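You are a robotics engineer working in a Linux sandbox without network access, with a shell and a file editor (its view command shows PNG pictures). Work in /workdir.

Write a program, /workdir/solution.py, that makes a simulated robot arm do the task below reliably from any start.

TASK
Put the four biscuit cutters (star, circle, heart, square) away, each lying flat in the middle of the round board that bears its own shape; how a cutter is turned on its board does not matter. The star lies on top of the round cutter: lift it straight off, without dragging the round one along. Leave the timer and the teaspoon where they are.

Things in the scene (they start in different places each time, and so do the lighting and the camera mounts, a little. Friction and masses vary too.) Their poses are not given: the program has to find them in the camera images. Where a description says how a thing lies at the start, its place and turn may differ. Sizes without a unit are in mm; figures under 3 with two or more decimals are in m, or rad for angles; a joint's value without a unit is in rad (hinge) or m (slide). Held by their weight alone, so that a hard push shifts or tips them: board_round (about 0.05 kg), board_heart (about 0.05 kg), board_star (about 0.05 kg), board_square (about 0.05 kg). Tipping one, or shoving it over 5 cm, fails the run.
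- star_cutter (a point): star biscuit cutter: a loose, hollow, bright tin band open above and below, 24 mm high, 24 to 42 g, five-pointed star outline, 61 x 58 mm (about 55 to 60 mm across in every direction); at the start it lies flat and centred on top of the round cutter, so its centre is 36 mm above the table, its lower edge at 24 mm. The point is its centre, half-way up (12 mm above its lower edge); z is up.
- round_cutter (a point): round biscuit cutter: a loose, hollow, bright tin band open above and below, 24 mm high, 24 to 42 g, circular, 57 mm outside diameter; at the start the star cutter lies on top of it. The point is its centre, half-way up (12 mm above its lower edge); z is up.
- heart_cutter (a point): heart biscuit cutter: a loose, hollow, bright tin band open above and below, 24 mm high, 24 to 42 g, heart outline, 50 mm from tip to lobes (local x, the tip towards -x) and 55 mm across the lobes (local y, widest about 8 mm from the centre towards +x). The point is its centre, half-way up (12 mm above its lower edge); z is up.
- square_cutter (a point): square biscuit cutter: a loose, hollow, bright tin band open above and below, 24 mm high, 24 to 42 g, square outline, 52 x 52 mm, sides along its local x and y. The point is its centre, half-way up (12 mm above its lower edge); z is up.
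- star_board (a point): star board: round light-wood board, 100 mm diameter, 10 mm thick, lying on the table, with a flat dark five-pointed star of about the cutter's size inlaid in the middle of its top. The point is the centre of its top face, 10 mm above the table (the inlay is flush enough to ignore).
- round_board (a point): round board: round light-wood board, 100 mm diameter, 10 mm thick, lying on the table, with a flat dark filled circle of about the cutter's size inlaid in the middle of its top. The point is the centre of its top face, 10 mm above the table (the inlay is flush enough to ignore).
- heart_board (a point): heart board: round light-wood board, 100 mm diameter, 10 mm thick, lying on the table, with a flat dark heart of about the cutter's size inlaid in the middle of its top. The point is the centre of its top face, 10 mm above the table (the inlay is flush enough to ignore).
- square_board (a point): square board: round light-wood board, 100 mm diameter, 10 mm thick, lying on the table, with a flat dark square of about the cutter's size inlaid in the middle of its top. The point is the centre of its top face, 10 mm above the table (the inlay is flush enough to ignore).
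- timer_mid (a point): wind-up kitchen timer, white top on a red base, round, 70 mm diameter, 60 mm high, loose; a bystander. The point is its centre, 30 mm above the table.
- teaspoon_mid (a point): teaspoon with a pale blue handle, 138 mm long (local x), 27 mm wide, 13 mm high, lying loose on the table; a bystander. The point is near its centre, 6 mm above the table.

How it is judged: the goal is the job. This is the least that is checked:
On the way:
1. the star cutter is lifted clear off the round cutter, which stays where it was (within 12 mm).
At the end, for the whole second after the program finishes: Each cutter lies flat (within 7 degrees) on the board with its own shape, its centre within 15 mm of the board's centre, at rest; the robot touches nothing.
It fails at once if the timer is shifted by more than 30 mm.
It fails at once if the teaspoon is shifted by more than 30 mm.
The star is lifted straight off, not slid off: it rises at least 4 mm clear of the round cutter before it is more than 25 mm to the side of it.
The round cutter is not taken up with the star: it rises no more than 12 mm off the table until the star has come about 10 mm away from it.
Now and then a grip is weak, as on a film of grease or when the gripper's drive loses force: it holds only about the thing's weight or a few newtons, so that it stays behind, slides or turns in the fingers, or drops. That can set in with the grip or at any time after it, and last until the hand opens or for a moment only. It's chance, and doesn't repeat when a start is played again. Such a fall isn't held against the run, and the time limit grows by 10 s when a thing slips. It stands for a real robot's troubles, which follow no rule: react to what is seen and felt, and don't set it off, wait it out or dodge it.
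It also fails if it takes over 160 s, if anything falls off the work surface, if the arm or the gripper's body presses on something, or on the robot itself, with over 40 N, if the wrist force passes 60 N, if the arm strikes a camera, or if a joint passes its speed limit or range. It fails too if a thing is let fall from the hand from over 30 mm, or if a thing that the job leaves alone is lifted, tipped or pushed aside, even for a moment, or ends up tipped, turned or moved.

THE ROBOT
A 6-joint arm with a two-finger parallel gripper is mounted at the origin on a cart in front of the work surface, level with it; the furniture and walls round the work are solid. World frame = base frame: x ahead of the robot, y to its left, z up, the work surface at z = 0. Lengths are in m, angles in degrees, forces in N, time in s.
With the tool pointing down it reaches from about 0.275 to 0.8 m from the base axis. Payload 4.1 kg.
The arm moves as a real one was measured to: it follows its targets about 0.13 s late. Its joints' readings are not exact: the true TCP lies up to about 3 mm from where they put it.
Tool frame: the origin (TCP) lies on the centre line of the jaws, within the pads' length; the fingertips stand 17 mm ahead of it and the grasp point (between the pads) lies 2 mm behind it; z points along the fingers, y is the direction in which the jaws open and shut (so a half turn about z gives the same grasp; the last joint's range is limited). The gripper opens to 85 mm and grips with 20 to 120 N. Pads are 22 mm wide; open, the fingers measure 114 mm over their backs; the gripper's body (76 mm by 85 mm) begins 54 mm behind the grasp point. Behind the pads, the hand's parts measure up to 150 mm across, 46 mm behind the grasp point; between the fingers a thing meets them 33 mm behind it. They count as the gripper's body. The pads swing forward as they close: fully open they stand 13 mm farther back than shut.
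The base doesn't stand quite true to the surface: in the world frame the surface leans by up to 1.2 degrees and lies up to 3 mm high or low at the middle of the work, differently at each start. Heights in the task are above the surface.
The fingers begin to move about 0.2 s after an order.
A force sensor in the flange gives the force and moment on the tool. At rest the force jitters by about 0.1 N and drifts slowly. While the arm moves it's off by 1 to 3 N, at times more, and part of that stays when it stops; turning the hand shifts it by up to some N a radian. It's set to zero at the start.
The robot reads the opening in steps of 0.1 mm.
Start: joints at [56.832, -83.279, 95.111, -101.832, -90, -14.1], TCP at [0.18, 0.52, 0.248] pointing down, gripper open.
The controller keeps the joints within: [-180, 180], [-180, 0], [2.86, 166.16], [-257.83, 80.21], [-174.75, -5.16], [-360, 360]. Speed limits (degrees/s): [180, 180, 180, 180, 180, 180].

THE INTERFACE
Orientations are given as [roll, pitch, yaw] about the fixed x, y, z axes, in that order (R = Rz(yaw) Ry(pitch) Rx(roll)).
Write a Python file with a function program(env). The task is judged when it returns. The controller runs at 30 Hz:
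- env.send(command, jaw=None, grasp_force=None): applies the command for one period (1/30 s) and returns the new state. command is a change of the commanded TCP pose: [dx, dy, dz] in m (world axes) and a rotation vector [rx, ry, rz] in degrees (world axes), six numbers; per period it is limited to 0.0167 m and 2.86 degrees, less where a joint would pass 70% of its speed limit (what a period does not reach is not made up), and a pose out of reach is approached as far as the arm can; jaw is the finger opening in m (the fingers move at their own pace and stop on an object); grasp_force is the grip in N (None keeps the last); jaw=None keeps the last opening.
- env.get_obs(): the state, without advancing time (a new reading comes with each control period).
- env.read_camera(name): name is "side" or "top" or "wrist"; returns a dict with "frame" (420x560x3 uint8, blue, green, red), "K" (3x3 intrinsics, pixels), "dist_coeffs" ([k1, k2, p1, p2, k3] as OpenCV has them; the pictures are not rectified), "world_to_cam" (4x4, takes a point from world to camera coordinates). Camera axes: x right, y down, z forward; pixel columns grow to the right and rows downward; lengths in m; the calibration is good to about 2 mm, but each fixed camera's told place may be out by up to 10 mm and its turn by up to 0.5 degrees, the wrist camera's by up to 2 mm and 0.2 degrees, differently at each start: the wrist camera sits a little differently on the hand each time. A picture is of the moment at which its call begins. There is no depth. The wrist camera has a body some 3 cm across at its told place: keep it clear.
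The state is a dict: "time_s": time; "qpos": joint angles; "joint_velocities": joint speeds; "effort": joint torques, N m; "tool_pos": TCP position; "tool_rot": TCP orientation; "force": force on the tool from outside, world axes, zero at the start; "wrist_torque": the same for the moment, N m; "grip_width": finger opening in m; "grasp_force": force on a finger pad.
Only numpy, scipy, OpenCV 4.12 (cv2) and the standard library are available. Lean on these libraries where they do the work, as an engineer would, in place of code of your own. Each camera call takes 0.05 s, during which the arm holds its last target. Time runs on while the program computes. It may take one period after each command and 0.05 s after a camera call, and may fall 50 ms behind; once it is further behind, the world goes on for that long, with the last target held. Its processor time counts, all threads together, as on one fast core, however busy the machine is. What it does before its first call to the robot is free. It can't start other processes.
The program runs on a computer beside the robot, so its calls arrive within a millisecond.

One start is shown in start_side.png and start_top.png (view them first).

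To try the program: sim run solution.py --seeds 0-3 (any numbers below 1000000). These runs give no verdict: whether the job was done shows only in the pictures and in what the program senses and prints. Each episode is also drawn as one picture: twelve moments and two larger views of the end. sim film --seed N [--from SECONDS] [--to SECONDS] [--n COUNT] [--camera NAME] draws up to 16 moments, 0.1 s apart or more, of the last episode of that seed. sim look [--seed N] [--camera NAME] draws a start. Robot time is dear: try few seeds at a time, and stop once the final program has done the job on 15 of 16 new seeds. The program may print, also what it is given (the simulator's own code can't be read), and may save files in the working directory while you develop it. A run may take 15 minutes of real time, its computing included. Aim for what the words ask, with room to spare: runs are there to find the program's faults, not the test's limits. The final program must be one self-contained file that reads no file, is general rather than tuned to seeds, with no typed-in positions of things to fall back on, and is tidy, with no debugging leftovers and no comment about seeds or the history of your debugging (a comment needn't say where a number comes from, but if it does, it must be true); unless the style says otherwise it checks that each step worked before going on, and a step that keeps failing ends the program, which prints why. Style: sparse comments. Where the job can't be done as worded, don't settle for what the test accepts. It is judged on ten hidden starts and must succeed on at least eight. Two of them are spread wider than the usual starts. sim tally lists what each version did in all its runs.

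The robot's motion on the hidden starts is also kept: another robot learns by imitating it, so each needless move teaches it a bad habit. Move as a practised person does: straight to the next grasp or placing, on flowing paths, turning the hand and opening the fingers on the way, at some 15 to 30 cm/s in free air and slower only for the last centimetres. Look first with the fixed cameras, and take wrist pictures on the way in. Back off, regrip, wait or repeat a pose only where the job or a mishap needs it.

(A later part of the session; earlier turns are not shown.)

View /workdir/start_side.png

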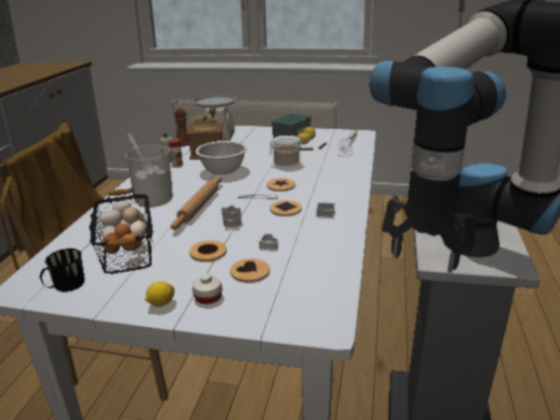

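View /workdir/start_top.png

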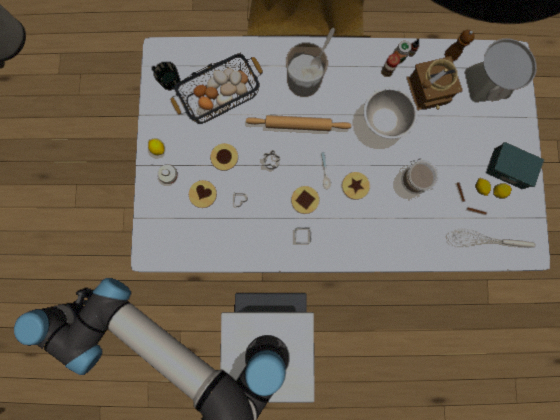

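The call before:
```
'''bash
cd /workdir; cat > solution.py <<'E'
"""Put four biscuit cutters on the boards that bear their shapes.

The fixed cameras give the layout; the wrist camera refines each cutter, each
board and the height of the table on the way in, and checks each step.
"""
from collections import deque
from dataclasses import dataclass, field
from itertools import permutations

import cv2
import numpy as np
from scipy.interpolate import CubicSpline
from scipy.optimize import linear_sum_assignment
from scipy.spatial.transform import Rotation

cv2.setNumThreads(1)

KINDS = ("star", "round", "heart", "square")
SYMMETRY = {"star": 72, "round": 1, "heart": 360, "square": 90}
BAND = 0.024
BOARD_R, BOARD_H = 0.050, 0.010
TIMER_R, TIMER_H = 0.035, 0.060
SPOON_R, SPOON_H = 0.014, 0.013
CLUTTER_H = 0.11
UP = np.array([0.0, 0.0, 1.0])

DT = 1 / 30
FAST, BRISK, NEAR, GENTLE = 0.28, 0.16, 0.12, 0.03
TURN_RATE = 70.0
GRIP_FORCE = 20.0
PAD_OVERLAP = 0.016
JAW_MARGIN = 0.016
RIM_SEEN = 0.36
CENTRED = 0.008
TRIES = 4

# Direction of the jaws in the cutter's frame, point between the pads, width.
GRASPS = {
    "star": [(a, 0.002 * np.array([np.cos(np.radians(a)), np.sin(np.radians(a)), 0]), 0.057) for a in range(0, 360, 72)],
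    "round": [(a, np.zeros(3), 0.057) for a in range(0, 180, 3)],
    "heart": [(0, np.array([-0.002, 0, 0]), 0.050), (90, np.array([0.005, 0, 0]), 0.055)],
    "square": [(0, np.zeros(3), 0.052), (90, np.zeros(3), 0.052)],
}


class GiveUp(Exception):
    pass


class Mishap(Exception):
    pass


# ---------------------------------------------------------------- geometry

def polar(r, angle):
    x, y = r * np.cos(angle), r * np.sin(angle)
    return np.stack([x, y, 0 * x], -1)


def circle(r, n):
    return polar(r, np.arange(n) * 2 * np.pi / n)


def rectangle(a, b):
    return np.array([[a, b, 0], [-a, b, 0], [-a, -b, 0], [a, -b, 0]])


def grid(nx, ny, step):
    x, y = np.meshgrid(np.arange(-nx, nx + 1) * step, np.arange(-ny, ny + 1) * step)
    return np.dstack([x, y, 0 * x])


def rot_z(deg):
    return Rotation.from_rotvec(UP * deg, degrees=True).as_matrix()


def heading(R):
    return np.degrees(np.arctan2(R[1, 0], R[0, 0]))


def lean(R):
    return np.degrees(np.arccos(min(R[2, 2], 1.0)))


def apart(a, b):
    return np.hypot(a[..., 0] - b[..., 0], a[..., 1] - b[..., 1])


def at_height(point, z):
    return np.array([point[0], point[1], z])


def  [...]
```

View /workdir/pics/s0.png

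View /workdir/pics/s1.png

```text
0 0.42 [55. 38. 36. 32. 25.] [0.83 0.9  0.91 0.3  0.41]
1 0.37 [65. 41. 37. 27. 25.] [0.72 0.82 0.9  0.28 0.49]
2 0.36 [65. 42. 41. 29. 25.] [0.71 0.58 0.81 0.35 0.48]
3 0.37 [60. 42. 41. 37. 27.] [0.78 0.85 0.34 0.84 0.45]
4 0.36 [53. 35. 22. 14. 12.] [0.72 0.8  0.8  0.43 0.28]
5 0.36 [54. 43. 25. 19.  9.] [0.8  0.88 0.86 0.48 0.34]
6 0.36 [43. 36. 33. 26. 11.] [0.81 0.71 0.35 0.82 0.45]
7 0.35 [55. 43. 31. 27. 22.] [0.82 0.32 0.89 0.84 0.53]
8 0.36 [55. 35. 28. 19.  4.] [0.75 0.8  0.89 0.44 0.18]
9 0.36 [61. 39. 37. 34. 18.] [0.72 0.79 0.86 0.31 0.43]
10 0.35 [44. 40. 31. 26. 22.] [0.84 0.87 0.34 0.92 0.45]
11 0.35 [59. 51. 46. 19. 16.] [0.63 0.7  0.6  0.39 0.27]
12 0.35 [51. 39. 38. 33. 24.] [0.83 0.36 0.88 0.87 0.5 ]
13 0.36 [48. 41. 39. 36. 25.] [0.79 0.9  0.89 0.3  0.5 ]
14 0.35 [58. 47. 39. 35. 30.] [0.79 0.9  0.85 0.31 0.42]
15 0.35 [44. 36. 33. 27. 18.] [0.81 0.3  0.88 0.83 0.51]
16 0.37 [54. 48. 40. 31. 19.] [0.77 0.89 0.31 0.76 0.39]
17 0.35 [58. 39. 34. 24. 11.] [0.77 0.86 0.85 0.44 0.37]
18 0.35 [53. 38. 36. 36. 23.] [0.85 0.86 0.34 0.89 0.44]
19 0.36 [61. 40. 32. 28. 24.] [0.76 0.25 0.81 0.44 0.8 ]
20 0.35 [59. 54. 54. 24. 22.] [0.47 0.6  0.46 0.31 0.41]
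21 0.34 [59. 47. 44. 33. 26.] [0.71 0.88 0.82 0.29 0.49]
22 0.35 [44. 36. 23. 20. 11.] [0.79 0.9  0.9  0.43 0.37]
23 0.35 [57. 54. 42. 27. 20.] [0.69 0.55 0.54 0.39 0.36]
24 0.35 [50. 40. 38. 31. 22.] [0.72 0.33 0.82 0.87 0.44]
25 0.34 [58. 47. 37. 32. 21.] [0.65 0.55 0.5  0.36 0.39]
26 0.35 [51. 38. 32. 29. 24.] [0.78 0.88 0.36 0.9  0.39]
27 0.35 [63. 46. 38. 36. 28.] [0.79 0.8  0.87 0.36 0.44]
28 0.35 [63. 43. 42. 39. 23.] [0.76 0.68 0.81 0.34 0.44]
29 0.35 [46. 38. 38. 35. 25.] [0.86 0.28 0.84 0.87 0.43]
30 0.35 [66. 53. 48. 27. 16.] [0.65 0.76 0.8  0.42 0.32]
31 0.36 [63. 45. 41. 27. 16.] [0.72 0.75 0.82 0.43 0.26]
32 0.36 [50. 41. 33. 33. 17.] [0.77 0.35 0.86 0.86 0.45]
33 0.36 [56. 53. 35. 35. 20.] [0.71 0.81 0.78 0.36 0.47]
34 0.36 [51. 34. 26. 23. 11.] [0.79 0.8  0.92 0.51 0.33]
35 0.36 [51. 37. 29. 26. 10.] [0.77 0.81 0.92 0.45 0.37]
36 0.37 [48. 39. 30. 22. 12.] [0.81 0.83 0.83 0.33 0.36]
37 0.36 [56. 36. 34. 26. 20.] [0.72 0.87 0.36 0.87 0.46]
38 0.36 [61. 37. 36. 32. 22.] [0.83 0.85 0.9  0.37 0.48]
39 0.37 [51. 32. 30. 17.  9.] [0.8  0.85 0.86 0.39 0.37]
40 0.38 [54. 38. 36. 35. 29.] [0.77 0.83 0.88 0.35 0.45]
41 0.38 [52. 34. 33. 33. 20.] [0.86 0.8  0.89 0.29 0.38]
42 0.41 [61. 41. 35. 30. 18.] [0.68 0.84 0.34 0.79 0.35]
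43 0.38 [55. 36. 30. 22.  7.] [0.78 0.87 0.88 0.49 0.33]
44 0.39 [67. 61. 54. 30. 20.] [0.51 0.66 0.71 0.32 0.38]
45 0.38 [66. 60. 49. 30. 26.] [0.62 0.6  0.64 0.31 0.46]
46 0.37 [64. 42. 38. 31. 21.] [0.77 0.33 0.85 0.89 0.4 ]
47 0.38 [50. 36. 36. 24. 22.] [0.8  0.91 0.35 0.92 0.47]
48 0.37 [64. 53. 38. 22.  5.] [0.67 0.87 0.86 0.41 0.16]
49 0.37 [53. 41. 39. 38. 27.] [0.81 0.92 0.3  0.91 0.44]
50 0.37 [67. 46. 42. 29. 21.] [0.75 0.71 0.74 0.34 0.44]
51 0.37 [55. 39. 32. 19. 11.] [0.74 0.86 0.91 0.37 0.38]
52 0.37 [45. 45. 31. 21. 11.] [0.58 0.59 0.52 0.35 0.39]
53 0.37 [57. 39. 33. 31. 29.] [0.8  0.91 0.9  0.3  0.48]
54 0.37 [54. 34. 34. 27. 18.] [0.74 0.32 0.87 0.87 0.43]
55 0.37 [61. 46. 34. 26. 12.] [0.76 0.79 0.85 0.46 0.36]
56 0.41 [61. 54. 43. 18.  9.] [0.72 0.75 0.62 0.35 0.35]
57 0.38 [58. 43. 35. 23. 23.] [0.77 0.82 0.38 0.39 0.84]
58 0.38 [58. 48. 32. 26. 24.] [0.74 0.86 0.88 0.27 0.42]
59 0.38 [51. 39. 36. 31. 21.] [0.74 0.87 0.35 0.88 0.49]
```

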